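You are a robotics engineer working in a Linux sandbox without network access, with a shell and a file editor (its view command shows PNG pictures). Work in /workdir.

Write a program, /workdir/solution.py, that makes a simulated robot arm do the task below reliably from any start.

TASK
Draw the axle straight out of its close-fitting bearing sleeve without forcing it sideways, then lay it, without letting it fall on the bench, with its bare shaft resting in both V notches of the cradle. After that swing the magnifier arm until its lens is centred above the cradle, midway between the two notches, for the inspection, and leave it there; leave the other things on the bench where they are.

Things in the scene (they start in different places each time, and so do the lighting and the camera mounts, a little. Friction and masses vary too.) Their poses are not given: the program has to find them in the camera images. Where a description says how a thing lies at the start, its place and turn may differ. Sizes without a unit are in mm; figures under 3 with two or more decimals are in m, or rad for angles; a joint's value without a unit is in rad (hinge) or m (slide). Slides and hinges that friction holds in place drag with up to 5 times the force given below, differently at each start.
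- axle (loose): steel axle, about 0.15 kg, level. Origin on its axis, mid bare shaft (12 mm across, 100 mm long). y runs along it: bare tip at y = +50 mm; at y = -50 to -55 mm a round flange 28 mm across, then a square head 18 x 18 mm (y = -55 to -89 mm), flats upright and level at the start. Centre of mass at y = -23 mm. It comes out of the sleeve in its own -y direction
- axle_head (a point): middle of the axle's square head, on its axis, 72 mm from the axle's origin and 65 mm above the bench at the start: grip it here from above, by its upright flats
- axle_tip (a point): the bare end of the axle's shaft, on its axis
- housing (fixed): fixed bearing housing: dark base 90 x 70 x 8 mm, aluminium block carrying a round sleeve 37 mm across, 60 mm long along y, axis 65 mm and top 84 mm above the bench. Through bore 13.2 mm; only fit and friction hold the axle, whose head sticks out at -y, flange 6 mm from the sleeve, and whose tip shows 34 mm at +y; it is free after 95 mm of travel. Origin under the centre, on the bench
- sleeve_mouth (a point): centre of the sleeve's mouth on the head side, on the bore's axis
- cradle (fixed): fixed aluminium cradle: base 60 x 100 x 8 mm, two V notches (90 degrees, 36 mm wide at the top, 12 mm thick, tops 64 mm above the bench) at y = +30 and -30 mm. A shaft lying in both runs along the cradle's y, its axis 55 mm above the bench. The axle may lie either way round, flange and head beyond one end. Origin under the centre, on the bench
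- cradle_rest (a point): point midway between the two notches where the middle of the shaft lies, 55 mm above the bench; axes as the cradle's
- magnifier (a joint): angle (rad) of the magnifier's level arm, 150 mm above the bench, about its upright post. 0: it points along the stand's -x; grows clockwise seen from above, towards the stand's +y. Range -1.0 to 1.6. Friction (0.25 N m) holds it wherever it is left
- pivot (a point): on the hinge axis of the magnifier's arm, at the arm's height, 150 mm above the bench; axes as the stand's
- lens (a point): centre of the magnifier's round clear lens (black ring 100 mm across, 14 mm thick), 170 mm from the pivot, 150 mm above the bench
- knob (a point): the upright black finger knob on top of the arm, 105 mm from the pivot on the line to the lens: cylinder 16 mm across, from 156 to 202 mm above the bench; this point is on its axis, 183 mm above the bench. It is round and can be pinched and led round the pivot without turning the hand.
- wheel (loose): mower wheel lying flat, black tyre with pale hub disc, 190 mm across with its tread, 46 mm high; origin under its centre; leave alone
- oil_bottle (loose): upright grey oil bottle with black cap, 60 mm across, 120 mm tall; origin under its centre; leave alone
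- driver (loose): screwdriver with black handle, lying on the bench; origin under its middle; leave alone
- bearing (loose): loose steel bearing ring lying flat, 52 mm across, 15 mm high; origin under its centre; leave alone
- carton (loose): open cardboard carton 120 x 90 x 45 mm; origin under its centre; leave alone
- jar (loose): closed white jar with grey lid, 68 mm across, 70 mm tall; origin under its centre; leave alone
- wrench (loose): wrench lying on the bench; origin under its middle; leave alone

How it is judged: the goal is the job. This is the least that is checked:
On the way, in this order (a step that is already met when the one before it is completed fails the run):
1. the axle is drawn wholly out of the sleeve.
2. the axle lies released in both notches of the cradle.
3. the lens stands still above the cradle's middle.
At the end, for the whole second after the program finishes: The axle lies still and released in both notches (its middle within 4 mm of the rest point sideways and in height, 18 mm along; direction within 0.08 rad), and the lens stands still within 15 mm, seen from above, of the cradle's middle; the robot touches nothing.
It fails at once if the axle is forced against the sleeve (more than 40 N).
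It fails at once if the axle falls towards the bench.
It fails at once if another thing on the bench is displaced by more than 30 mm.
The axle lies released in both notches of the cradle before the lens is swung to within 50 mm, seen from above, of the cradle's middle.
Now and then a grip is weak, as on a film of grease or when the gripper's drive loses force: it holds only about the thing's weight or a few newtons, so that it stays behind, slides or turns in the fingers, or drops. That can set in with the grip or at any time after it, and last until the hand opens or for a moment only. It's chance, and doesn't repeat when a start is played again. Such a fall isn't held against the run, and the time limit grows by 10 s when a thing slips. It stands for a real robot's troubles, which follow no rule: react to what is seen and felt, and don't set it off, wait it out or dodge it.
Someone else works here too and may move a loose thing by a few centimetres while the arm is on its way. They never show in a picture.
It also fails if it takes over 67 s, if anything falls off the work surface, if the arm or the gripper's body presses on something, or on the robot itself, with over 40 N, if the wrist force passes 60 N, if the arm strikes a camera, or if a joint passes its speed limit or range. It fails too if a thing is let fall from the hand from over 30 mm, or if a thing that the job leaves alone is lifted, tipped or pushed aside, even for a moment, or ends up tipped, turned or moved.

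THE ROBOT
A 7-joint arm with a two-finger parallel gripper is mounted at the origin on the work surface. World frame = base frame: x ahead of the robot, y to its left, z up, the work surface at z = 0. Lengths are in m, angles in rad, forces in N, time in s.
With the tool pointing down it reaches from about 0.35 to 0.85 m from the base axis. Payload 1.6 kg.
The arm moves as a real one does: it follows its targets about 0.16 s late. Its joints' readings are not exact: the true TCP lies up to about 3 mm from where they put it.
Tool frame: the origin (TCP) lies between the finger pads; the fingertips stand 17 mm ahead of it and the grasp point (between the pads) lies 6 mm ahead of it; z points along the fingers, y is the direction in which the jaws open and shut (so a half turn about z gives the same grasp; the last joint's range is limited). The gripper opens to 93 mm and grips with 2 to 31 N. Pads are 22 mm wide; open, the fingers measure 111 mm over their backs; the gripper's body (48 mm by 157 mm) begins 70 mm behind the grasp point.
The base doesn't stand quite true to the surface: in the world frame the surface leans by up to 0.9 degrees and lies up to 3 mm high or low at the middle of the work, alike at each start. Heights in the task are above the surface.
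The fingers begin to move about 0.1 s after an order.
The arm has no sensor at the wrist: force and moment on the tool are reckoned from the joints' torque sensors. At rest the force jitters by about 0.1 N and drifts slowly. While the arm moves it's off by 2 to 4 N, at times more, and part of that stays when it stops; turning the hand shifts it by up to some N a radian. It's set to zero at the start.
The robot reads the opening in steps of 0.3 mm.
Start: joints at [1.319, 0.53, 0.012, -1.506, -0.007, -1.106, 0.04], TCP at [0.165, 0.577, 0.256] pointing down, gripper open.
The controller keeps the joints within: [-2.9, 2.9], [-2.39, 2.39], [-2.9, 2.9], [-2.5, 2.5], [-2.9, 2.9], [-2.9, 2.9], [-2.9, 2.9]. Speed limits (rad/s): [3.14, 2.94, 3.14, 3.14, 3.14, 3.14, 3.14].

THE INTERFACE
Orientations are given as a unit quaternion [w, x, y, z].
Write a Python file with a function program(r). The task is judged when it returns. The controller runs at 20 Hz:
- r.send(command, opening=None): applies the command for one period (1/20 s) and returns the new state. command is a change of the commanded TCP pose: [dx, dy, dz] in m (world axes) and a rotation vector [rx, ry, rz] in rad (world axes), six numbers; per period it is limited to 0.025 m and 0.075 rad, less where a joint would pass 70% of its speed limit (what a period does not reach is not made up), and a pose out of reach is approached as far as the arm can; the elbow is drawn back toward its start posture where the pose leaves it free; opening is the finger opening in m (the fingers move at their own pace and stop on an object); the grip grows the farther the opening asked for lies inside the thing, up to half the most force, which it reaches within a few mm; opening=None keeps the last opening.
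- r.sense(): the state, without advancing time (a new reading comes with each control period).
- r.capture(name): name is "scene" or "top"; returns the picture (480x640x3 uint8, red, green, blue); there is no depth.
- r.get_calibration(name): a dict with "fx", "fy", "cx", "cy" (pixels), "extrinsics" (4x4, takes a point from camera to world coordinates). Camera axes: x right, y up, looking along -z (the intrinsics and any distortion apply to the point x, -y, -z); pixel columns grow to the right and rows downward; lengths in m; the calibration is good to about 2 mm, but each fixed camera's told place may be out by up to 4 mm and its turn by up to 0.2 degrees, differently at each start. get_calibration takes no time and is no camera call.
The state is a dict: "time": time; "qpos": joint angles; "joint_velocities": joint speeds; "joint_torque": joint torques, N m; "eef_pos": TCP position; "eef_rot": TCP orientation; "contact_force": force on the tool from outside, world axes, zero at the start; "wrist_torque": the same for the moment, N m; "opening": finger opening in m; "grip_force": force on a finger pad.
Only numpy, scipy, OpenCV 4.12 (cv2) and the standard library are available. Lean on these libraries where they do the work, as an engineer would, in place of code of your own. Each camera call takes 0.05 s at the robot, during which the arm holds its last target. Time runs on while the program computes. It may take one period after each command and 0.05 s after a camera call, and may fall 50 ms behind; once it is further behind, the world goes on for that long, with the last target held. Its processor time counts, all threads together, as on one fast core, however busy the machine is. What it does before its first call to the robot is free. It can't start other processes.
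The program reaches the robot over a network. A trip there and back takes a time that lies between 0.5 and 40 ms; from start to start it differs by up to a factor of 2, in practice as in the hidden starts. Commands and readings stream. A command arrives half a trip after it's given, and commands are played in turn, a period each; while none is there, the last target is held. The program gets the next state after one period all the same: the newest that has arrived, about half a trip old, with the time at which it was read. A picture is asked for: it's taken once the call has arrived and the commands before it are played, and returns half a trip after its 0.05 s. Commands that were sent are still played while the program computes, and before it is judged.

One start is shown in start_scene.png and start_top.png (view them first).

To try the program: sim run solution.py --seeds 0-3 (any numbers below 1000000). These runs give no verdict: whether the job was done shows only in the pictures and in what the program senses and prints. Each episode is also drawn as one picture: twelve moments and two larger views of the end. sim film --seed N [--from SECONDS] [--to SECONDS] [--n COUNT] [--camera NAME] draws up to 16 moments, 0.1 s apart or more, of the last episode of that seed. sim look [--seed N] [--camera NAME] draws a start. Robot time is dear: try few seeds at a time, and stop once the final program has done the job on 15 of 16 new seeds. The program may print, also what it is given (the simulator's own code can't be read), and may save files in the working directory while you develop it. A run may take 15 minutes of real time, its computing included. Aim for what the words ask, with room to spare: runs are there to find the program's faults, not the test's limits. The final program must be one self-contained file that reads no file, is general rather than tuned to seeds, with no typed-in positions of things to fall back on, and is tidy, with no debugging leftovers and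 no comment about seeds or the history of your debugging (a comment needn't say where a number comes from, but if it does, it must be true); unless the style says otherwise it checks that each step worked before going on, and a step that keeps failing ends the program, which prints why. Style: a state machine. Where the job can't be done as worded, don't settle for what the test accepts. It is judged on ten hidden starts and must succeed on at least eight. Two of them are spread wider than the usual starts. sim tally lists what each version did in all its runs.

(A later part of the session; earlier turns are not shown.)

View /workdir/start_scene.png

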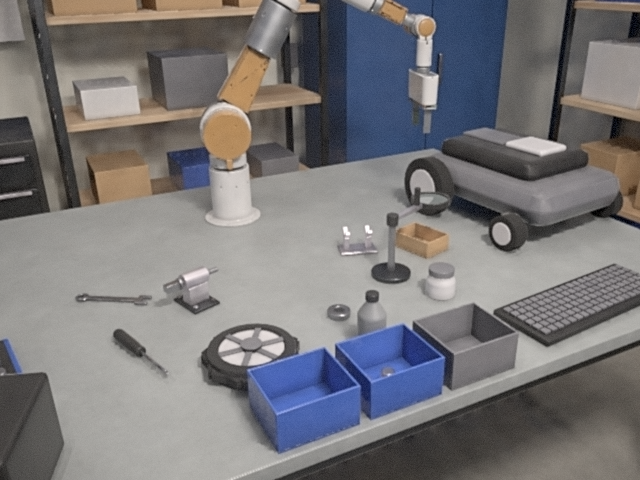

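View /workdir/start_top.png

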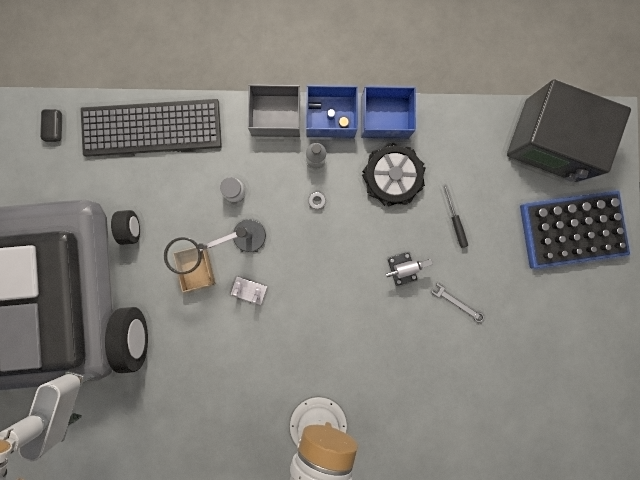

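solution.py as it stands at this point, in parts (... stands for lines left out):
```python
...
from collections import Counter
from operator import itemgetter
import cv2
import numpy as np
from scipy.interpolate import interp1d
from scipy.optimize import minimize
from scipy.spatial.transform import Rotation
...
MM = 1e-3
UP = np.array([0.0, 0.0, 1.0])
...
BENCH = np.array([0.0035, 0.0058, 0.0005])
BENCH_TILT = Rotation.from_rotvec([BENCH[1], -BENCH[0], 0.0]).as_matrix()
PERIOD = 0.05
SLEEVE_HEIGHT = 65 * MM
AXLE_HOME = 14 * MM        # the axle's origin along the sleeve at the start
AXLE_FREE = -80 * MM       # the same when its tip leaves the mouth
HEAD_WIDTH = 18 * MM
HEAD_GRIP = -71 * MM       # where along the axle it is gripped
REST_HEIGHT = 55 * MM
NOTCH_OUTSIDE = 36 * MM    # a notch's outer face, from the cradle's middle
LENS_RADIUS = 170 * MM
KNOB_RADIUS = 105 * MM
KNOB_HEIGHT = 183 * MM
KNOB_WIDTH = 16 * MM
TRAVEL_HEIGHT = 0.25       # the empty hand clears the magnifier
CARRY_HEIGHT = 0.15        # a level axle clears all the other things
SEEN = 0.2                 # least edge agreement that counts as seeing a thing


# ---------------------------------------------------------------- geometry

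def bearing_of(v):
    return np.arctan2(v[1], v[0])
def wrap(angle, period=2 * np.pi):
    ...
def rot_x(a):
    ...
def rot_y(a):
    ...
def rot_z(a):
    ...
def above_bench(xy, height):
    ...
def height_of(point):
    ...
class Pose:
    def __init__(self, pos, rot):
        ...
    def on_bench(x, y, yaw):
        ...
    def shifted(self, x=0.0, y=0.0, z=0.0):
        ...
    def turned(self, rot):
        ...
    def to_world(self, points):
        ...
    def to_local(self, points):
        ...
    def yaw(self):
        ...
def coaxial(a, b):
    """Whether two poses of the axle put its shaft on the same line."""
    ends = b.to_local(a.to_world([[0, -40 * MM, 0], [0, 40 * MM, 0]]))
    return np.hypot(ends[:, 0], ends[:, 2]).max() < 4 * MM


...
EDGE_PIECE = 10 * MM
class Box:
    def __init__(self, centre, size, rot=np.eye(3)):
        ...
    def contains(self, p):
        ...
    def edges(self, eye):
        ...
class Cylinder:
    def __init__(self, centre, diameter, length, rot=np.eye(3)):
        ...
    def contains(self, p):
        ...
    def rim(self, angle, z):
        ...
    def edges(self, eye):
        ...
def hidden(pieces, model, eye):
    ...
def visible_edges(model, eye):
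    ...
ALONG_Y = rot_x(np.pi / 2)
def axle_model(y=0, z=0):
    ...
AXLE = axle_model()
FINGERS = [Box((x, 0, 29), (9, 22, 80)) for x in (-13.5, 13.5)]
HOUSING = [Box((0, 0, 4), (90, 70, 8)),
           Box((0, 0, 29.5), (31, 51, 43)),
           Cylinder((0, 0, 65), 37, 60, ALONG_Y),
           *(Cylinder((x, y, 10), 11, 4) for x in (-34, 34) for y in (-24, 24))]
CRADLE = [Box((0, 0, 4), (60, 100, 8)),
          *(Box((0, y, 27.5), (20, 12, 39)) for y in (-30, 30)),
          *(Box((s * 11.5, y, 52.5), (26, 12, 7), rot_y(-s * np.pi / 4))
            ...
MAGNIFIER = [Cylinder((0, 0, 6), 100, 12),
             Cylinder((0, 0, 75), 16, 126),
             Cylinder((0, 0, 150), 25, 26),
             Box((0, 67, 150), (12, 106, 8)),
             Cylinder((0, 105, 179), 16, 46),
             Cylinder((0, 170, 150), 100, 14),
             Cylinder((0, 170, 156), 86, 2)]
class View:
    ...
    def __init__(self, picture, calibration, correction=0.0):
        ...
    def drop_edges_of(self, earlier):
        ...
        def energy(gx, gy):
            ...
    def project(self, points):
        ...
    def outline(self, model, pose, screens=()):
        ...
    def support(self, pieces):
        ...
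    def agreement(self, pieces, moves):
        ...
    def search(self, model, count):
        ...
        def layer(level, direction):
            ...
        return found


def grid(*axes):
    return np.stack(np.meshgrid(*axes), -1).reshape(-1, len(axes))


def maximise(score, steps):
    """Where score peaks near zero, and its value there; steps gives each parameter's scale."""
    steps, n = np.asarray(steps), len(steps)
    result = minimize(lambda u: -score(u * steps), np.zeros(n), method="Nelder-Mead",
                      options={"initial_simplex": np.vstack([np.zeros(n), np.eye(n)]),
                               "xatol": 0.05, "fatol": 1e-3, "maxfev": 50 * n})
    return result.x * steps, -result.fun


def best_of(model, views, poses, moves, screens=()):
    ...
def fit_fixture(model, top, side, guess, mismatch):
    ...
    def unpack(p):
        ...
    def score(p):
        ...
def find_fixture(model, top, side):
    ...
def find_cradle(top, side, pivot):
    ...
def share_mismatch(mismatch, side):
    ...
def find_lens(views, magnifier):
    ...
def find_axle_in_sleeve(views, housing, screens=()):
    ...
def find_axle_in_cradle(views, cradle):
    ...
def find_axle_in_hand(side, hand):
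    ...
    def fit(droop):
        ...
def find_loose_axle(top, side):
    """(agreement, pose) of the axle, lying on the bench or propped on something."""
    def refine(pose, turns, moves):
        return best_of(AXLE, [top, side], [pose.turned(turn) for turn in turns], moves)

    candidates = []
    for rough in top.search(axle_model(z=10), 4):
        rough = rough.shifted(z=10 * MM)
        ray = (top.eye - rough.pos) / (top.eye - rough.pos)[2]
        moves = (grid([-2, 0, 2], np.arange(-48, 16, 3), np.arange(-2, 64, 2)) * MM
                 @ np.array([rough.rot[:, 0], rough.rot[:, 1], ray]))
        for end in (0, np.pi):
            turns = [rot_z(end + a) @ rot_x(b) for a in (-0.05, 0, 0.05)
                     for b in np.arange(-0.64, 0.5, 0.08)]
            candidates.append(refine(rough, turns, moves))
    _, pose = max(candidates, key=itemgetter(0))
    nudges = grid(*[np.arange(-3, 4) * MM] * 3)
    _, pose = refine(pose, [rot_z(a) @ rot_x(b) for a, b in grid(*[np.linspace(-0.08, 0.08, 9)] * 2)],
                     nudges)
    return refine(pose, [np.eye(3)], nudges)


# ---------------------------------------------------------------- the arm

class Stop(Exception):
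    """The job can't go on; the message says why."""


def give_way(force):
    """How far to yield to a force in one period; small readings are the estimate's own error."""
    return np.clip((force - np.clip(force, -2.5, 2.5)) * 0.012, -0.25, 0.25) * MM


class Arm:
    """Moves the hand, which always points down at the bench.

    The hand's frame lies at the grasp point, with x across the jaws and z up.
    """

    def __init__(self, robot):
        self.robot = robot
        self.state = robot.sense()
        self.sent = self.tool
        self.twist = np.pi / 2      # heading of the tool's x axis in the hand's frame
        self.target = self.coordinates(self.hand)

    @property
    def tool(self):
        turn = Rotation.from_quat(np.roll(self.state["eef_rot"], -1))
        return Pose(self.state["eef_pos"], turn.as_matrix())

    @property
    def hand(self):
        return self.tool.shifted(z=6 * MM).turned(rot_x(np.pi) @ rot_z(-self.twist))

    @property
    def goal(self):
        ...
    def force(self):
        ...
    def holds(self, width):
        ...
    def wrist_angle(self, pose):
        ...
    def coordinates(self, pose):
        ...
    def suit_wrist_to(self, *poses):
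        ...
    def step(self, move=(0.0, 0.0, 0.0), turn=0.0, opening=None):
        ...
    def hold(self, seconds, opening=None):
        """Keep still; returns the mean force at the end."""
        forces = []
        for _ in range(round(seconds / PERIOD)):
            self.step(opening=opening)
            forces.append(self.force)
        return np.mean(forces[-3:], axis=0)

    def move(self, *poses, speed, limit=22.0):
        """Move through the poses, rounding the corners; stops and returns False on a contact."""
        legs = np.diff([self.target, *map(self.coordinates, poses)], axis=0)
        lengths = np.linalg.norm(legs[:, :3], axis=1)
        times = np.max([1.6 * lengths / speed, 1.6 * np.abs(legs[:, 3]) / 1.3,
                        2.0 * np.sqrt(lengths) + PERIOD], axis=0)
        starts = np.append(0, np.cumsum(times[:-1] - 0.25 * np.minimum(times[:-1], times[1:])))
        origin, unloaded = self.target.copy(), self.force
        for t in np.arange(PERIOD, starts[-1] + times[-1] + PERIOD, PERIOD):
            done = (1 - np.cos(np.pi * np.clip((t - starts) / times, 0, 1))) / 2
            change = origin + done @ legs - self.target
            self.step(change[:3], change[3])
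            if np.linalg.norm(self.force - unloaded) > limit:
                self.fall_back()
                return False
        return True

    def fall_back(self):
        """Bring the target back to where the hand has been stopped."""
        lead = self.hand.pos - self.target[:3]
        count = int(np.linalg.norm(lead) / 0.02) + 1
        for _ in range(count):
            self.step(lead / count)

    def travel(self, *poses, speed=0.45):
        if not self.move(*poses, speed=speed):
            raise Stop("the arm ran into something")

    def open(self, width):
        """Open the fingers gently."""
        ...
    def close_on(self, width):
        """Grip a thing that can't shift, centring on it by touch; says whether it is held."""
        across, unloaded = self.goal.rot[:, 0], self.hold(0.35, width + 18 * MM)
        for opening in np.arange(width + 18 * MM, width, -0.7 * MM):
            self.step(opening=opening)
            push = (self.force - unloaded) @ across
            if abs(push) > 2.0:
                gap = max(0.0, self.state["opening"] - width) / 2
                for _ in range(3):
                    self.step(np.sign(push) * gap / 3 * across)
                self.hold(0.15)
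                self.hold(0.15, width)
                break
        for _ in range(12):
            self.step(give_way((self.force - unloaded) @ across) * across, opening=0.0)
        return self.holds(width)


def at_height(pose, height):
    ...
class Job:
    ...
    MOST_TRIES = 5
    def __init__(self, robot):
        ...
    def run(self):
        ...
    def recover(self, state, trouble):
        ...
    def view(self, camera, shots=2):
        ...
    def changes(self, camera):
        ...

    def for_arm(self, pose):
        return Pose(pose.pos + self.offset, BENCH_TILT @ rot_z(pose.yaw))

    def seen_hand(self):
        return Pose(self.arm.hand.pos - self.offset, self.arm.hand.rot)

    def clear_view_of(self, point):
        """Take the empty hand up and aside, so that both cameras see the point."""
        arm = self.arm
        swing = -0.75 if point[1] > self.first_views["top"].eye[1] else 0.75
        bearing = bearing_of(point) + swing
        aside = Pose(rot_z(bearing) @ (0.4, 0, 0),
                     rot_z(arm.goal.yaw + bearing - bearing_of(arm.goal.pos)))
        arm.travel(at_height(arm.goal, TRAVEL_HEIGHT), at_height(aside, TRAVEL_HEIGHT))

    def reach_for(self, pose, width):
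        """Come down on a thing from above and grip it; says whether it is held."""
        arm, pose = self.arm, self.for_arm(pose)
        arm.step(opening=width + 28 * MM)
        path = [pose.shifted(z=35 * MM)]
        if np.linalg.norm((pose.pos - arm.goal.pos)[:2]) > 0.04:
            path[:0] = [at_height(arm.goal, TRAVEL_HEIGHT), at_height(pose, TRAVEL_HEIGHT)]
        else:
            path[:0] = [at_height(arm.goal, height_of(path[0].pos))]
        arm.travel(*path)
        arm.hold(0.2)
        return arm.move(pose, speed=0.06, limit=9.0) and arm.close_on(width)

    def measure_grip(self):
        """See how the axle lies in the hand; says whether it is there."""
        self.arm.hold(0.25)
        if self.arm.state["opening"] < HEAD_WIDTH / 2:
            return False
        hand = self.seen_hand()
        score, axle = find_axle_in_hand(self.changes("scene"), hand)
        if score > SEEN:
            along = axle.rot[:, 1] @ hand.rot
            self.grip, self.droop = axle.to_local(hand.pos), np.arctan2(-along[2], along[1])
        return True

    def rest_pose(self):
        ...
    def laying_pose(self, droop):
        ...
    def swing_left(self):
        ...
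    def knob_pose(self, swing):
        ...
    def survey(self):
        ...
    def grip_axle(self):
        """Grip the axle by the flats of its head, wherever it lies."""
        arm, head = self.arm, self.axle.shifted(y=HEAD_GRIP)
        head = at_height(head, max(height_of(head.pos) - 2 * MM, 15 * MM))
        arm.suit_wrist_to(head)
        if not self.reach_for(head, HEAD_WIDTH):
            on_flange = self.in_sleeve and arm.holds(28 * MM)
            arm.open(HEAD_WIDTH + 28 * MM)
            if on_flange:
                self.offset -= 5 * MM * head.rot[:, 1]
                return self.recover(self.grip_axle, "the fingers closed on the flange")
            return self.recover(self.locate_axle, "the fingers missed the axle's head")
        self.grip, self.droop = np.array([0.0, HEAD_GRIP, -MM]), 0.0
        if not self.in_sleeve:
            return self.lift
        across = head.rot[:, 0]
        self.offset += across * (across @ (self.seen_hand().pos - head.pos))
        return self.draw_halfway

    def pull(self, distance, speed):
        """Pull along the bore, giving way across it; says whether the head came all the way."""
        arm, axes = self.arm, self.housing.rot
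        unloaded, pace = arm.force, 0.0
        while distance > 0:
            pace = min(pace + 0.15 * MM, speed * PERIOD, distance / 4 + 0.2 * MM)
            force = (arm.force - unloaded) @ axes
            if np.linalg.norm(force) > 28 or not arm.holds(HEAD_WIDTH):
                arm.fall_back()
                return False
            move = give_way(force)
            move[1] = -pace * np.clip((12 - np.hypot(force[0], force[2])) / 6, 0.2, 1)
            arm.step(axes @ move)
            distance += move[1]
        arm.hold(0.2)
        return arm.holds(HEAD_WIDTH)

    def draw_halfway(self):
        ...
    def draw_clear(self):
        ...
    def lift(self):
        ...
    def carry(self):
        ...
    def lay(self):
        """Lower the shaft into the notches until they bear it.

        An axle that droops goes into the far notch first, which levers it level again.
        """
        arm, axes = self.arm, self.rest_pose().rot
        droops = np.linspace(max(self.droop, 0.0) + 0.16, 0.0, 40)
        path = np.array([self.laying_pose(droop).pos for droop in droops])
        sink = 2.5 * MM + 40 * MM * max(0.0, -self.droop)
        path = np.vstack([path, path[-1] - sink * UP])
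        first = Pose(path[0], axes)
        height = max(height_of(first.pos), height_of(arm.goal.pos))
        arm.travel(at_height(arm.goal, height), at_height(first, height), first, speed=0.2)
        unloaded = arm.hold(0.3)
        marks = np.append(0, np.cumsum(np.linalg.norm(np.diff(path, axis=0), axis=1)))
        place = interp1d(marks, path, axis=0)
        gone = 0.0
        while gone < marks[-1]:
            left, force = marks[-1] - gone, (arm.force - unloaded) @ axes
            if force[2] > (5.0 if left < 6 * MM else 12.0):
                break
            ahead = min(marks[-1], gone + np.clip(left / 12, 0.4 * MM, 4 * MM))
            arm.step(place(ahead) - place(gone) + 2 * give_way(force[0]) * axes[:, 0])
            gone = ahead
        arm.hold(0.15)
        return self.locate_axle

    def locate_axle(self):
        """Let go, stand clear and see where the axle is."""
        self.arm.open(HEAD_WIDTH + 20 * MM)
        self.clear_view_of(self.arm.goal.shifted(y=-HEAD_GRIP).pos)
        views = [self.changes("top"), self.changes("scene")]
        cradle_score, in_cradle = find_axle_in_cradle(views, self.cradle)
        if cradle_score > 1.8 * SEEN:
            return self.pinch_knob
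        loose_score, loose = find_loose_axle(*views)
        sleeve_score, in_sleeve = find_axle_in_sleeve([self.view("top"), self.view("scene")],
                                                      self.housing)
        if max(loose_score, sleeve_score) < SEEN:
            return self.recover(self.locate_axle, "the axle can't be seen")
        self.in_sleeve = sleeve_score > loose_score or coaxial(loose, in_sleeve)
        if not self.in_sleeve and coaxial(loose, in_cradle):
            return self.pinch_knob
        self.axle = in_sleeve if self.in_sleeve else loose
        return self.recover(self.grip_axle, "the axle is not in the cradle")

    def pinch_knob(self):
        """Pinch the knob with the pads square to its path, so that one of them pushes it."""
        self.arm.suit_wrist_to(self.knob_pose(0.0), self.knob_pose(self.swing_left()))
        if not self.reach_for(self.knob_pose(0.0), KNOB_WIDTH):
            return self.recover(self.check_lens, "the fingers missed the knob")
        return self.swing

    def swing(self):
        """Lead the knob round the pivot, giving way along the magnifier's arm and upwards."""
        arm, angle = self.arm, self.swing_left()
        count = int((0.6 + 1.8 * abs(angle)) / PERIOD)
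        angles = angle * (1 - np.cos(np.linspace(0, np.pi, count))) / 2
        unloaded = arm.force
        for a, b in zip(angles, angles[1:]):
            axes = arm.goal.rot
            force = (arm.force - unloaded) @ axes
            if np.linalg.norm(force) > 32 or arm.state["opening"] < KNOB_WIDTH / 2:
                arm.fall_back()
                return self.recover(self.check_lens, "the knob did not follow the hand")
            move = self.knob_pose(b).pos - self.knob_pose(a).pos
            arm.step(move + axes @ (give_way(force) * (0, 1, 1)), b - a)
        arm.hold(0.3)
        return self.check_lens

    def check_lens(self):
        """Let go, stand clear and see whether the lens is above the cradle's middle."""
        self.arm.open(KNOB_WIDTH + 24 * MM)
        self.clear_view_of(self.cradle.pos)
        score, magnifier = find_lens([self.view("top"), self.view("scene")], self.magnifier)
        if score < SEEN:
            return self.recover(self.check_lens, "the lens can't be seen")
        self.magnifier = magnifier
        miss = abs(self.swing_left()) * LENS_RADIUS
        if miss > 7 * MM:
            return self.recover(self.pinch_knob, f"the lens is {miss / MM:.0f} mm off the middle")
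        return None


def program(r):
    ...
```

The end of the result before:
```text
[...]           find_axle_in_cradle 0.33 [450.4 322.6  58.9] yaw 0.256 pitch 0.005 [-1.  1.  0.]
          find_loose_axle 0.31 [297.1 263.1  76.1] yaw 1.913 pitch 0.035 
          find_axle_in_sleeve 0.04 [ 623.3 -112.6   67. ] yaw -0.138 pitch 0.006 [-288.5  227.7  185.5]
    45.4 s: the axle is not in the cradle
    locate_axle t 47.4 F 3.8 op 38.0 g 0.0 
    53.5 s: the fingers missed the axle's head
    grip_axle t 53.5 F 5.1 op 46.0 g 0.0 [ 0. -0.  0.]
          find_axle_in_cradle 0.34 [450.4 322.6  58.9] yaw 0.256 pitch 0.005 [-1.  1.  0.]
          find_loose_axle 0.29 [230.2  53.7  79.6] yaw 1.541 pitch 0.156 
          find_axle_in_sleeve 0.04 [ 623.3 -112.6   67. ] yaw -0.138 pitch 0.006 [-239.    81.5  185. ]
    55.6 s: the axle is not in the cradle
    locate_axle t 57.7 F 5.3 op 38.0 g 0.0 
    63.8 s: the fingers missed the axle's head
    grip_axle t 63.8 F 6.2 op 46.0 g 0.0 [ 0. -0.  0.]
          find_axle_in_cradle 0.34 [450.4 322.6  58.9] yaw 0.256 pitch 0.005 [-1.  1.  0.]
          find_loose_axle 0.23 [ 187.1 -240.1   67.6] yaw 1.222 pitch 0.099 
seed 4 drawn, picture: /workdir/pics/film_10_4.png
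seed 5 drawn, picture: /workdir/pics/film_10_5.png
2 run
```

```bash
cd /workdir; cat > off.py <<'E'
from solution import *
import pickle,itertools,sys,time,glob
np.set_printoptions(suppress=True,precision=2,linewidth=170)
class Fake:
    def __init__(s,st): s.st=st
    def sense(s): return s.st
def load(k):
    d=pickle.load(open('data/r%s.pkl'%k,'rb'));G=[]
    for key,g in itertools.groupby(d['pics'],lambda p:p[:3]):
        im=np.mean([p[3] for p in g],0);a=Arm(Fake(d['log'][max(0,key[2]-1)]));h=a.hand
        G.append(dict(tag=key[0],cam=key[1],im=im,arm=a,hand=Pose(h.pos-d['offset'],h.rot),view=(lambda im=im,c=key[1]:View(im,d['cal'][c],d['corr'][c]))))
    d['G']=G;d['P']={n:Pose(*p) for n,p in d['poses'].items()};return d
def draw(im,view,model,pose,S=300,lines=True,pad=30):
    e=view.project(pose.to_world(view.outline(model,pose)))
    lo,hi=e.min((0,1)),e.max((0,1));c=(lo+hi)/2;k=S/((hi-lo).max()+pad)
    M=np.array([[k,0,S/2-k*c[0]],[0,k,S/2-k*c[1]]])
    o=cv2.warpAffine(np.uint8(im)[...,::-1].copy(),M,(S,S),flags=cv2.INTER_CUBIC)
    if lines:
      for a,b in np.int32((e*k+M[:,2])*16): cv2.line(o,tuple(a),tuple(b),(0,0,255),1,cv2.LINE_AA,4)
    return o
E
cat > o1.py <<'E'
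from off import *
rows=[];full=[]
for f in sorted(glob.glob('data/r*.pkl')):
    d=load(f[6:-4]);G=d['G']
    if len(G)<8: continue
    i=[g['tag'] for g in G].index('draw_halfway')
    for lines in(0,1):
      rows.append(np.hstack([draw(g['im'],g['view'](),AXLE+[Box((x,-71,29),(9,22,80)) for x in(-13.5,13.5)],g['hand'].shifted(y=.071,z=.001),360,lines) for g in G[i:i+3]]+[draw(g['im'],g['view'](),AXLE,d['P']['cradle'].shifted(y=.002,z=.055),360,lines) for g in G[i+3:i+5]]))
    full.append(np.hstack([g['im'] for g in G[i+3:i+5]]))
    if '2714' in f:
      for x in d['log'][110:170:2]: print(x['tag'],x['o'],round(x['opening']*1e3,1),round(x['grip_force'],1),x['contact_force'],x['eef_pos']*1e3)
    for x in [x for x in d['log'] if x['tag']=='lay'][-24::2]: print(x['contact_force'],x['eef_pos']*1e3,x['tgt']*1e3)
cv2.imwrite('v.png',np.vstack(rows));cv2.imwrite('v1.png',np.uint8(np.vstack(full))[...,::-1])
E
python3 o1.py
```

View /workdir/v.png

View /workdir/v1.png

```text
grip_axle 0.026900000000000014 28.6 0.0 [ 1.41 -0.37  0.41] [423.2  -83.21  71.17]
grip_axle 0.025500000000000016 27.2 0.0 [ 1.42 -0.51  0.39] [423.21 -83.21  71.18]
grip_axle 0.024100000000000017 25.7 0.0 [ 1.38 -0.47  0.48] [423.2  -83.2   71.17]
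grip_axle 0.02270000000000002 24.6 0.0 [ 1.45 -0.44  0.48] [423.21 -83.21  71.17]
grip_axle 0.02130000000000002 23.2 0.0 [ 1.47 -0.47  0.49] [423.2  -83.2   71.17]
grip_axle 0.019900000000000022 21.7 0.0 [ 1.56 -0.33  0.58] [423.22 -83.21  71.17]
grip_axle 0.018500000000000023 20.3 0.2 [ 1.83 -0.84  0.05] [423.26 -83.24  71.19]
grip_axle 0.0 18.9 0.6 [ 1.94 -0.07 -0.18] [423.69 -83.38  71.27]
grip_axle 0.0 18.0 15.4 [ 2.13 -0.08 -1.12] [423.97 -83.45  71.37]
grip_axle 0.0 18.0 15.4 [ 2.89 -0.23 -1.06] [423.93 -83.45  71.34]
grip_axle 0.0 18.0 11.0 [ 4.55 -0.08 -0.73] [424.   -83.44  71.37]
grip_axle 0.0 18.0 10.9 [ 5.01 -0.03 -0.65] [423.97 -83.42  71.37]
grip_axle 0.0 18.0 10.9 [ 5.46  0.05 -0.52] [423.96 -83.42  71.37]
draw_halfway None 18.0 10.9 [ 5.93  0.21 -0.55] [423.93 -83.41  71.35]
draw_halfway None 18.0 10.9 [ 6.46  1.28 -0.26] [423.86 -83.49  71.31]
draw_halfway None 18.0 10.9 [ 6.8   1.09 -0.32] [423.58 -84.16  71.27]
draw_halfway None 18.0 10.9 [ 5.75  0.67 -0.07] [423.06 -85.5   71.23]
draw_halfway None 18.0 10.9 [ 6.32 -0.12 -0.64] [422.38 -87.43  71.2 ]
draw_halfway None 18.0 10.9 [ 7.18 -0.1  -0.17] [421.57 -89.72  71.17]
draw_halfway None 18.0 10.9 [ 5.92 -0.01 -0.03] [420.72 -92.07  71.15]
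draw_halfway None 18.0 10.9 [6.5  0.16 0.95] [419.83 -94.43  71.1 ]
draw_halfway None 18.0 10.9 [ 6.02  0.08 -0.35] [419.03 -96.83  71.09]
draw_halfway None 18.0 10.9 [ 6.32 -0.48 -0.09] [418.25 -99.17  71.06]
draw_halfway None 18.0 10.9 [5.09 0.9  0.72] [ 417.45 -101.52   71.04]
draw_halfway None 18.0 10.9 [ 5.37 -0.58 -0.78] [ 416.66 -103.88   71.01]
draw_halfway None 18.0 10.9 [ 5.58 -0.08 -0.09] [ 415.88 -106.24   70.99]
draw_halfway None 17.7 10.9 [ 6.33 -0.17  1.38] [ 415.09 -108.62   70.97]
draw_halfway None 17.7 10.9 [ 6.2  -1.13 -0.16] [ 414.32 -110.99   70.94]
draw_halfway None 8.6 0.0 [ 1.41  1.41 -0.69] [ 413.31 -113.49   70.9 ]
locate_axle 0.00286 1.1 0.0 [ 1.38  0.68 -0.64] [ 410.4  -114.59   70.47]
[ 1.26  0.94 -1.05] [479.51  49.69  74.42] [ 479.22   48.3    64.36 -114.27]
[ 2.39  0.84 -1.61] [479.26  48.95  71.93] [ 479.18   47.92   62.71 -114.27]
[ 1.57  1.69 -3.19] [479.26  48.41  70.14] [ 479.15   47.62   61.33 -114.27]
[ 2.11  0.79 -2.38] [479.28  48.05  68.74] [ 479.13   47.39   60.16 -114.27]
[ 0.84  1.66 -1.77] [479.28  47.77  67.51] [ 479.11   47.2    59.18 -114.27]
[ 1.07  2.23 -1.17] [479.26  47.54  66.41] [ 479.09   47.05   58.35 -114.27]
[ 1.91  2.01 -1.68] [479.24  47.34  65.5 ] [ 479.08   46.91   57.56 -114.27]
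[ 1.12  1.74 -1.46] [479.25  47.16  64.69] [ 479.07   46.78   56.77 -114.27]
[ 1.31  0.85 -2.14] [479.23  46.98  63.88] [ 479.06   46.73   55.98 -114.27]
[ 1.15  0.14 -1.55] [479.39  46.79  63.11] [ 479.06   46.73   55.18 -114.27]
[1.59 0.37 2.88] [479.45  46.66  62.45] [ 479.06   46.73   54.38 -114.27]
[1.31 0.52 5.74] [479.56  46.54  61.99] [ 479.06   46.73   54.38 -114.27]
```

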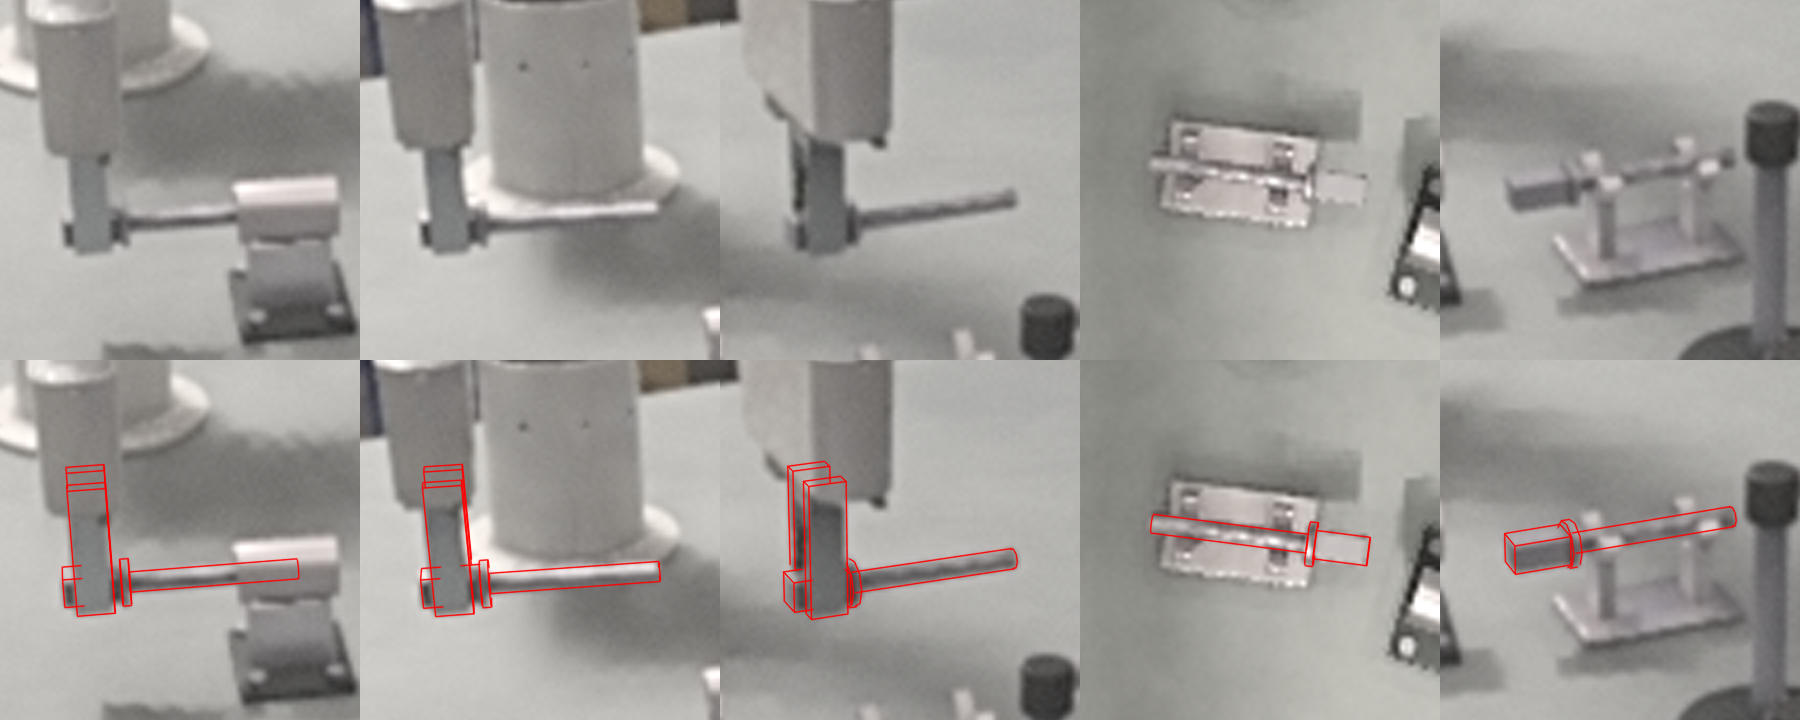

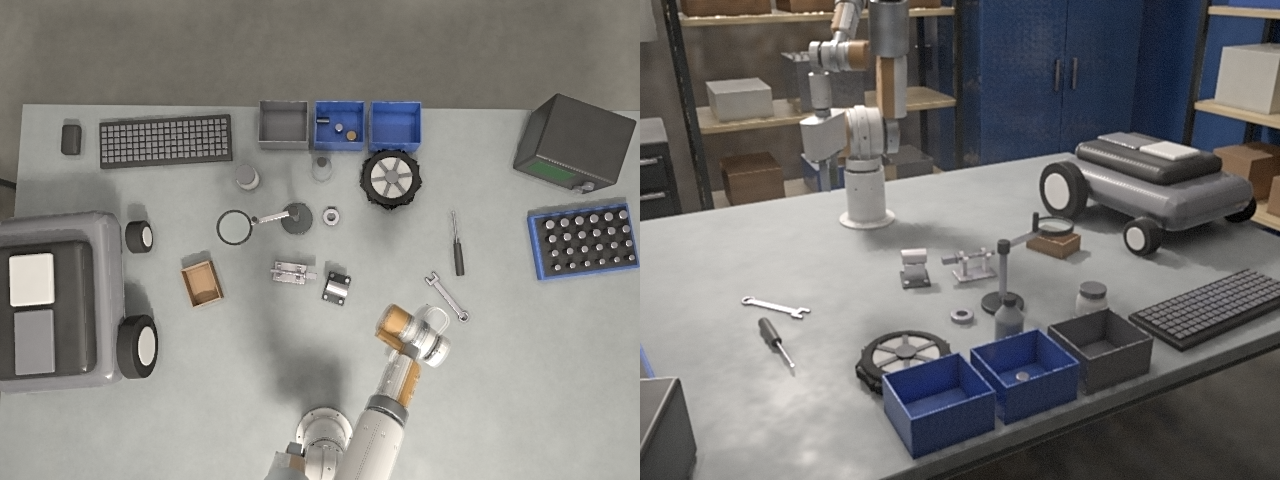

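```bash
cd /workdir; cat > ed.py <<'E'
s=open('solution.py').read()
def rep(a,b):
    global s
    assert s.count(a)==1,(s.count(a),a)
    s=s.replace(a,b)
def between(a,b,new):
    global s
    i=s.index(a);j=s.index(b,i);s=s[:i]+new+s[j:]
def save():
    open('solution.py','w').write(s);open('dev.py','w').write(s+open('devtail.py').read())
E
python3 - <<'E'
from ed import *
between('def give_way','class Arm','''def give_way(force, noise=2.0):
    """How far to yield to a force in one period; readings within the noise are ignored."""
    return np.clip((force - np.clip(force, -noise, noise)) * 0.012, -0.25, 0.25) * MM


''')
rep("SEEN = 0.2 ","FIRM_GRIP = 13.0           # N on a pad; a sound grip gives 15.5\nSEEN = 0.2 ")
rep("        self.sent = self.tool\n        self.twist","        self.start = self.sent = self.tool\n        self.unloaded = self.force  # the force reading just before the last grip\n        self.twist")
rep('''    @property
    def hand(self):
        return self.tool.shifted(z=6 * MM).turned(rot_x(np.pi) @ rot_z(-self.twist))
''','''    def hand_at(self, tool):
        return tool.shifted(z=6 * MM).turned(rot_x(np.pi) @ rot_z(-self.twist))

    @property
    def hand(self):
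        return self.hand_at(self.tool)
''')
rep('''    def move(self''','''    def settle(self):
        """Come to rest, and take up the true pose if the controller has cut a command short."""
        self.hold(0.3)
        if np.linalg.norm(self.tool.pos - self.sent.pos) > 6 * MM:
            self.hold(0.4)
            self.sent, self.target = self.tool, self.coordinates(self.hand)

    def move(self''')
rep("across, unloaded = self.goal","across, self.unloaded = self.goal")
rep("push = (self.force - unloaded)","push = (self.force - self.unloaded)")
rep("give_way((self.force - unloaded) @ across) * across, opening=0.0)\n        return self.holds(width)","give_way((self.force - self.unloaded) @ across, 1.0) * across, opening=0.0)")
rep("centring on it by touch; says whether it is held.","centring on it by touch.")
between("    def clear_view_of","    def reach_for",'''    def stand_clear(self):
        """Let go and return to the start pose, so that pictures compare with the first ones."""
        arm = self.arm
        arm.open(40 * MM)
        arm.travel(at_height(arm.goal, TRAVEL_HEIGHT), arm.hand_at(arm.start))

''')
rep("speed=0.45","speed=0.48")
rep("grip it; says whether it is held.","close the fingers; False if the way is blocked.")
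rep('''        arm.hold(0.2)
        return arm.move(pose, speed=0.06, limit=9.0) and arm.close_on(width)
''','''        arm.settle()
        if not arm.move(pose, speed=0.06, limit=9.0):
            return False
        arm.close_on(width)
        return True
''')
rep("        self.arm.hold(0.25)\n        if self.arm.state","        self.arm.settle()\n        if self.arm.state")
between("        score, axle = find_axle_in_hand","            along =",'''        side = self.changes("scene")
        score, axle = find_axle_in_hand(side, hand)
        unmoved, _ = best_of(AXLE, [side], [hand.turned(rot_x(-self.droop)).shifted(*-self.grip)],
                             NUDGES, [(FINGERS, hand)])
        if score > max(SEEN, unmoved + 0.04):
''')
between("    nudges = grid(*[np.arange(-3, 4)","\n\n# ----",'''    turns = [rot_z(a) @ rot_x(b) for a, b in grid(*[np.linspace(-0.08, 0.08, 9)] * 2)]
    _, pose = refine(pose, turns, NUDGES)
    rolls = np.radians(np.arange(-45, 45, 15))
    return max((refine(pose, [rot_y(roll)], NUDGES) for roll in rolls), key=itemgetter(0))
''')
rep("def maximise","NUDGES = grid(*[np.arange(-3, 4) * MM] * 3)\n\n\ndef maximise")
between("        if not self.reach_for(head","        self.grip, self.droop = np",'''        if not 0.28 < np.hypot(*head.pos[:2]) < 0.86:
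            raise Stop("the axle lies out of reach")
        if not self.reach_for(head, HEAD_WIDTH):
            return self.recover(self.locate_axle, "the way to the axle's head is blocked")
        if arm.state["opening"] > HEAD_WIDTH * np.sqrt(2) + MM:
            self.offset -= 4 * MM * head.rot[:, 1]
            return self.recover(self.locate_axle, "the fingers closed on the flange")
        if arm.state["opening"] < HEAD_WIDTH - 3 * MM:
            return self.recover(self.locate_axle, "the fingers missed the axle's head")
''')
between("    def pull(","    def lift(",'''    def pull(self, end, speed, least_grip=0.0):
        """Pull the axle along the bore to end, giving way sideways; says whether it got there."""
        arm, axes, pace = self.arm, self.housing.rot, 0.0
        distance = self.housing.to_local(self.axle.pos)[1] - end
        while distance > 0 and arm.holds(HEAD_WIDTH) and arm.state["grip_force"] >= least_grip:
            pace = min(pace + 0.15 * MM, speed * PERIOD, distance / 4 + 0.2 * MM)
            force = (arm.force - arm.unloaded) @ axes
            if np.linalg.norm(force) > 25:
                arm.fall_back()
                break
            move = give_way(force)
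            move[1] = -pace * np.clip((12 - np.hypot(force[0], force[2])) / 6, 0.2, 1)
            arm.step(axes @ move)
            distance += move[1]
        arm.hold(0.2)
        self.axle = Pose(self.seen_hand().shifted(*-self.grip).pos, axes)
        return distance <= 0 and arm.holds(HEAD_WIDTH) and arm.state["grip_force"] >= least_grip

    def draw_halfway(self):
        """Draw the axle as far as the sleeve still bears it, and see that it has kept up."""
        if not self.pull(AXLE_FREE + 35 * MM, 0.025, FIRM_GRIP):
            return self.recover(self.locate_axle, "the grip did not hold for the pull")
        side, fingers = self.view("scene"), (FINGERS, self.seen_hand())
        score, seen = find_axle_in_sleeve([side], self.housing, [fingers])
        kept_up, _ = best_of(AXLE, [side], [self.axle], NUDGES, [fingers, (HOUSING, self.housing)])
        if score > max(SEEN, kept_up) and self.axle.to_local(seen.pos)[1] > 7 * MM:
            return self.recover(self.locate_axle, "the axle slid in the fingers")
        return self.draw_clear

    def draw_clear(self):
        """Draw on until the tip is out, even if the head should slide to the pads' edge."""
        if not self.pull(AXLE_FREE - 26 * MM, 0.035):
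            return self.recover(self.locate_axle, "the axle did not follow the pull")
        return self.lift

''')
rep('''        arm.hold(0.15)
        return self.locate_axle
''','''        if marks[-1] - gone > sink + 10 * MM:
            arm.fall_back()
            return self.recover(self.carry, "the axle met something above the notches")
        arm.hold(0.15)
        return self.locate_axle
''')
between("    def locate_axle","    def pinch_knob",'''    def locate_axle(self):
        """Let go and see where the axle is: in the cradle, in the sleeve or elsewhere."""
        self.stand_clear()
        views = [self.changes("top"), self.changes("scene")]
        cradle_score, in_cradle = find_axle_in_cradle(views, self.cradle)
        self.axle, self.in_sleeve = in_cradle, False
        if cradle_score < 1.4 * SEEN:
            sleeve_score, in_sleeve = find_axle_in_sleeve([self.view("top"), self.view("scene")],
                                                          self.housing)
            score, self.axle = max((cradle_score, in_cradle), (sleeve_score, in_sleeve),
                                   find_loose_axle(*views), key=itemgetter(0))
            if score < 0.8 * SEEN:
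                return self.recover(self.locate_axle, "the axle can't be seen")
            self.in_sleeve = coaxial(self.axle, in_sleeve)
            if self.in_sleeve:
                self.axle = in_sleeve
                return self.grip_axle
        if coaxial(self.axle, in_cradle) and abs(self.cradle.to_local(in_cradle.pos)[1]) < 14 * MM:
            return self.pinch_knob
        return self.recover(self.grip_axle, "the axle does not lie in the notches")

''')
rep("        if not self.reach_for(self.knob_pose(0.0), KNOB_WIDTH):","        if not (self.reach_for(self.knob_pose(0.0), KNOB_WIDTH) and self.arm.holds(KNOB_WIDTH)):")
rep("        unloaded = arm.force\n        for a, b","        for a, b")
rep("            force = (arm.force - unloaded) @ axes\n            if np.linalg.norm(force) > 32","            force = (arm.force - arm.unloaded) @ axes\n            if np.linalg.norm(force) > 32")
rep("        self.arm.open(KNOB_WIDTH + 24 * MM)\n        self.clear_view_of(self.cradle.pos)\n","        self.stand_clear()\n")
rep("Let go, stand clear and see whether","Let go and see whether")
rep('''    return np.hypot(ends[:, 0], ends[:, 2]).max() < 4 * MM''','''    return np.hypot(ends[:, 0], ends[:, 2]).max() < 5 * MM''')
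save()
E
sim run dev.py --seeds 5
```

```text
seed 5: ran (38.63 s, 1.34 s of it while the program computed)
  peaks (forces smoothed over 0.04 s; joint_speed as a share of its limit): {'wrist_N': 8.78, 'joint_speed': 0.57}
  printed:
          find_fixture 0.53 [ 621.6 -130.1    1.9] yaw -0.138 pitch 0.006 
          find_fixture 0.56 [619.7 283.6   4.3] yaw 0.434 pitch 0.004 
          find_cradle 0.35 [451.8 322.2   4. ] yaw 0.256 pitch 0.005 
    survey t 1.4 F 0.0 op 93.2 g 0.0 
    grip_axle t 8.7 F 3.2 op 18.0 g 15.5 [ 0. -0.  0.]
          find_axle_in_sleeve 0.43 [ 614.3 -176.9   66.6] yaw -0.138 pitch 0.006 [ -0.  -69.6  -1.4]
    draw_halfway t 11.7 F 3.0 op 18.0 g 15.5 
    draw_clear t 14.2 F 3.2 op 18.0 g 15.5 
          find_axle_in_hand 0.53 [ 605.4 -238.7  144.7] yaw -0.138 pitch -0.071 [  0.  -69.1   1.2]
    lift t 15.7 F 3.1 op 18.0 g 15.5 
          find_axle_in_hand 0.47 [450.4 327.4 156.5] yaw 0.254 pitch -0.099 [  0.  -74.1  -0.7]
    carry t 19.3 F 4.2 op 18.0 g 15.5 
    lay t 22.1 F 9.0 op 18.0 g 15.5 
          find_axle_in_cradle 0.37 [450.6 325.8  60. ] yaw 0.256 pitch 0.005 [0. 4. 1.]
    locate_axle t 25.2 F 9.2 op 40.0 g 0.0 
    pinch_knob t 31.2 F 5.5 op 15.7 g 15.5 
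    swing t 33.6 F 5.5 op 15.7 g 15.5 
          find_lens 0.55 [619.1 282.7   4.3] yaw 1.344 pitch -0.002 
    check_lens t 37.3 F 5.4 op 40.0 g 0.0 miss -0.8
    Done: the axle lies in the cradle and the lens stands above it.
    log 1043 qmax [1.4 0.8 0.2 2.  0.1 1.2 2.3]
seed 5 drawn, picture: /workdir/pics/film_11_5.png
1 run
```

View /workdir/pics/film_11_5.png

```bash
cd /workdir; python3 -c "
from off import *
d=load(1043);H=d['P']['housing'];L=d['log'];i=[x['tag'] for x in L].index('draw_halfway')
for x in L[i-30:i+140:3]: print(x['tag'],round(x['opening']*1e3,1),round(x['grip_force'],1),x['contact_force']@H.rot,H.to_local(x['eef_pos'])*1e3,H.to_local(x['tgt'][:3])*1e3)
H=d['P']['cradle']
for x in [x for x in L if x['tag']=='lay'][-24::2]: print(x['contact_force']@H.rot,H.to_local(x['eef_pos'])*1e3)
"
```

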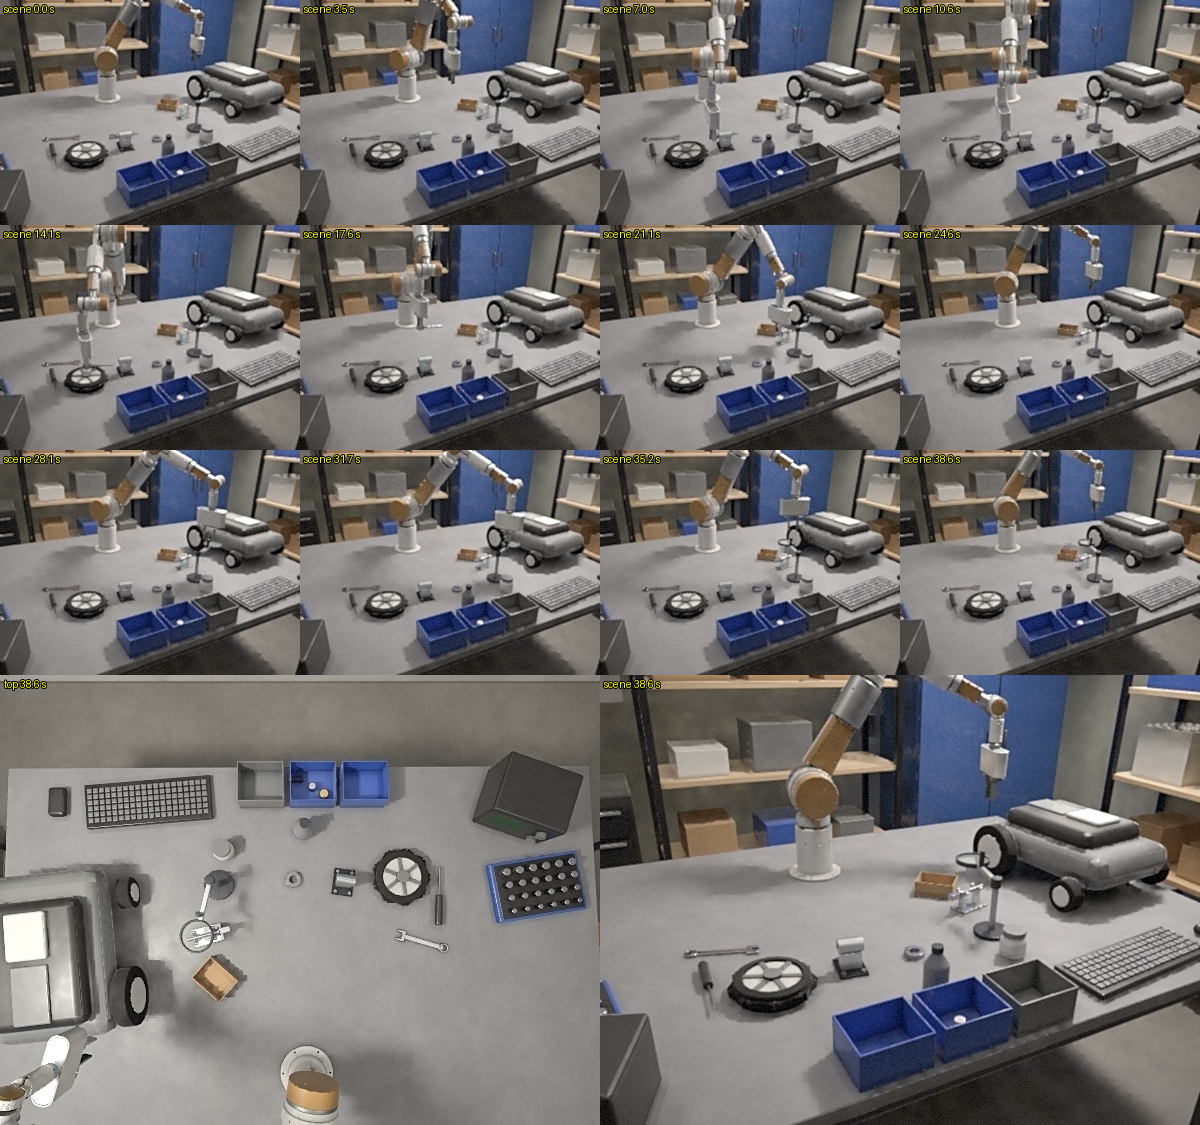

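```text
grip_axle 32.3 0.0 [ 0.65 -2.14 -0.28] [  0.11 -56.73  69.67] [ -0.01 -57.01  63.  ]
grip_axle 30.0 0.0 [ 0.49 -2.09 -0.4 ] [  0.08 -56.73  69.64] [ -0.01 -57.01  63.  ]
grip_axle 28.0 0.0 [ 0.52 -2.09 -0.46] [  0.1  -56.73  69.66] [ -0.01 -57.01  63.  ]
grip_axle 25.7 0.0 [ 0.39 -2.16 -0.54] [  0.1  -56.75  69.68] [ -0.01 -57.01  63.  ]
grip_axle 23.7 0.0 [ 0.41 -2.14 -0.54] [  0.08 -56.75  69.66] [ -0.01 -57.01  63.  ]
grip_axle 21.7 0.0 [ 0.39 -2.1  -0.5 ] [  0.1  -56.73  69.67] [ -0.01 -57.01  63.  ]
grip_axle 19.4 0.0 [ 0.24 -2.18 -0.23] [  0.08 -56.75  69.68] [ -0.01 -57.01  63.  ]
grip_axle 18.0 15.5 [ 0.34 -1.81 -0.22] [  0.02 -56.75  69.67] [ -0.03 -57.01  63.  ]
grip_axle 18.0 15.5 [ 0.48 -1.41 -0.42] [  0.06 -56.76  69.67] [ -0.04 -57.01  63.  ]
grip_axle 18.0 15.5 [ 0.64 -1.41 -0.43] [  0.05 -56.75  69.66] [ -0.04 -57.01  63.  ]
draw_halfway 18.0 15.5 [ 0.67 -1.43 -0.4 ] [  0.06 -56.74  69.67] [ -0.05 -57.16  63.  ]
draw_halfway 18.0 15.5 [ 0.45 -1.12 -0.44] [  0.07 -56.81  69.65] [ -0.05 -58.51  63.  ]
draw_halfway 18.0 15.5 [1.46 0.12 0.32] [  0.02 -58.18  69.61] [ -0.05 -61.21  63.  ]
draw_halfway 18.0 15.5 [ 1.87  0.06 -0.1 ] [ -0.16 -61.03  69.64] [ -0.05 -64.91  63.  ]
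draw_halfway 18.0 15.5 [ 1.25 -1.38 -0.3 ] [ -0.05 -64.83  70.03] [ -0.05 -68.66  63.  ]
draw_halfway 18.0 15.5 [ 1.14 -1.21 -0.42] [  0.09 -68.54  69.9 ] [ -0.05 -72.41  63.  ]
draw_halfway 18.0 15.5 [ 1.43  0.12 -0.83] [  0.06 -72.18  69.74] [ -0.05 -76.16  63.  ]
draw_halfway 18.0 15.5 [ 0.97  1.05 -0.73] [  0.07 -75.92  69.71] [ -0.05 -79.91  63.  ]
draw_halfway 18.0 15.5 [ 1.5  -0.47 -1.48] [  0.07 -79.67  69.68] [ -0.05 -83.66  63.  ]
draw_halfway 18.0 15.5 [ 2.3   0.37 -1.77] [  0.06 -83.42  69.67] [ -0.05 -87.41  63.  ]
draw_halfway 18.0 15.5 [ 1.31 -0.35 -1.13] [  0.07 -87.19  69.66] [ -0.05 -91.16  62.99]
draw_halfway 18.0 15.5 [ 0.89  0.31 -0.86] [  0.07 -90.92  69.65] [ -0.05 -94.91  62.99]
draw_halfway 18.0 15.5 [ 1.38 -0.54 -1.03] [  0.05 -94.67  69.64] [ -0.05 -98.66  62.99]
draw_halfway 18.0 15.5 [ 2.3  -1.54 -0.64] [  0.04 -98.44  69.64] [  -0.05 -102.41   62.99]
draw_halfway 18.0 15.5 [ 1.41 -0.64 -0.09] [   0.02 -102.18   69.64] [  -0.05 -106.16   62.99]
draw_halfway 18.0 15.5 [ 0.99 -0.82 -0.96] [   0.02 -105.93   69.65] [  -0.05 -109.91   62.99]
draw_halfway 18.0 15.5 [ 1.22 -0.07 -1.42] [  -0.   -109.68   69.63] [  -0.05 -113.51   62.98]
draw_halfway 18.0 15.5 [ 2.26 -0.1  -1.39] [  -0.   -113.07   69.61] [  -0.05 -115.42   62.98]
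draw_halfway 18.0 15.5 [ 1.06  0.01 -0.66] [  -0.01 -115.     69.61] [  -0.05 -116.03   62.97]
draw_halfway 18.0 15.5 [ 1.13  0.48 -0.95] [   0.03 -115.59   69.62] [  -0.05 -116.03   62.97]
draw_clear 18.0 15.5 [ 0.5  -0.05 -0.85] [   0.06 -115.74   69.64] [  -0.05 -116.93   62.97]
draw_clear 18.0 15.5 [ 1.26  0.26 -0.58] [   0.08 -116.77   69.69] [  -0.05 -119.18   62.96]
draw_clear 18.0 15.5 [ 1.   -0.33 -1.7 ] [   0.06 -119.11   69.66] [  -0.05 -122.78   62.96]
draw_clear 18.0 15.5 [ 0.13 -1.17 -1.12] [   0.04 -122.78   69.65] [  -0.05 -127.68   62.95]
draw_clear 18.0 15.5 [ 1.33  0.83 -0.99] [   0.01 -127.62   69.63] [  -0.05 -132.93   62.95]
draw_clear 18.0 15.5 [ 0.53 -1.23  0.8 ] [  -0.01 -132.84   69.6 ] [  -0.05 -138.18   62.95]
draw_clear 18.0 15.5 [-0.4   0.04  0.5 ] [  -0.03 -138.04   69.59] [  -0.05 -143.43   62.95]
draw_clear 18.0 15.5 [ 1.25 -0.04 -1.04] [  -0.02 -143.24   69.59] [  -0.05 -148.68   62.95]
draw_clear 18.0 15.5 [ 1.03 -0.15 -1.2 ] [  -0.   -148.48   69.59] [  -0.05 -153.93   62.95]
draw_clear 18.0 15.5 [ 1.09 -0.85 -1.42] [  -0.06 -153.78   69.52] [  -0.05 -159.18   62.92]
draw_clear 18.0 15.5 [ 0.3  -0.67 -2.59] [  -0.02 -158.97   69.5 ] [  -0.05 -164.43   62.91]
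draw_clear 18.0 15.5 [ 0.61 -0.64 -2.63] [   0.05 -164.23   69.57] [  -0.05 -169.68   62.88]
draw_clear 18.0 15.5 [ 0.37 -1.27 -1.41] [   0.05 -169.45   69.54] [  -0.05 -174.41   62.86]
draw_clear 18.0 15.5 [ 1.09  0.37 -2.31] [   0.02 -173.91   69.48] [  -0.05 -176.63   62.84]
draw_clear 18.0 15.5 [ 0.1  -0.99  0.15] [   0.   -176.16   69.47] [  -0.05 -177.57   62.83]
draw_clear 18.0 15.5 [ 0.34 -0.89 -0.68] [   0.06 -176.98   69.52] [  -0.05 -177.57   62.83]
lift 18.0 15.5 [ 0.69 -0.6  -1.01] [   0.05 -177.09   69.55] [  -0.05 -177.57   64.38]
lift 18.0 15.5 [ 0.33 -1.05 -2.  ] [  -0.45 -177.     70.7 ] [  -0.05 -177.57   70.82]
lift 18.0 15.5 [ 0.16 -0.24 -2.67] [  -0.14 -177.19   77.17] [  -0.05 -177.57   76.82]
lift 18.0 15.5 [-0.03 -1.58 -0.81] [   0.47 -177.46   83.52] [  -0.05 -177.56   79.11]
lift 18.0 15.5 [ 0.07 -0.43 -1.23] [  -0.48 -177.11   87.39] [  -0.   -177.45   96.58]
lift 18.0 15.5 [ 0.81 -0.62 -1.29] [  -0.69 -177.02  104.2 ] [   0.07 -177.27  124.63]
lift 18.0 15.5 [-0.   -0.42 -1.45] [   0.82 -177.41  132.42] [   0.13 -177.14  146.13]
lift 18.0 15.5 [ 1.04 -1.11 -1.95] [   1.5  -177.42  152.68] [   0.14 -177.12  149.99]
lift 18.0 15.5 [-0.41 -0.5  -1.57] [   0.47 -176.93  156.17] [   0.14 -177.12  149.99]
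carry 18.0 15.5 [ 0.61 -1.07 -1.9 ] [   0.03 -176.75  156.05] [   0.14 -177.11  150.91]
carry 18.0 15.5 [-0.1  -0.81 -0.9 ] [  -0.28 -176.58  157.48] [  -0.13 -177.04  158.14]
[-0.33 -1.68 -1.49] [ -0.01 -63.34  75.94]
[ 0.17 -1.3  -0.35] [  0.1  -64.37  73.53]
[-1.61 -2.18  1.91] [ -0.29 -64.95  71.61]
[-1.57 -1.29  2.82] [ -0.19 -65.48  69.94]
[-2.53 -0.16  2.05] [ -0.09 -66.17  68.4 ]
[-1.93 -0.19  1.85] [  0.01 -66.86  67.07]
[-2.55 -0.47  1.12] [  0.13 -67.2   66.  ]
[-2.65 -1.49  2.  ] [  0.19 -67.34  65.12]
[-2.96 -0.79  1.23] [  0.2  -67.41  64.34]
[-2.69 -0.81  1.51] [  0.21 -67.49  63.55]
[-4.46 -0.76  5.24] [ -0.2  -67.56  62.81]
[-5.31 -2.01  6.44] [ -0.55 -67.64  62.16]
```

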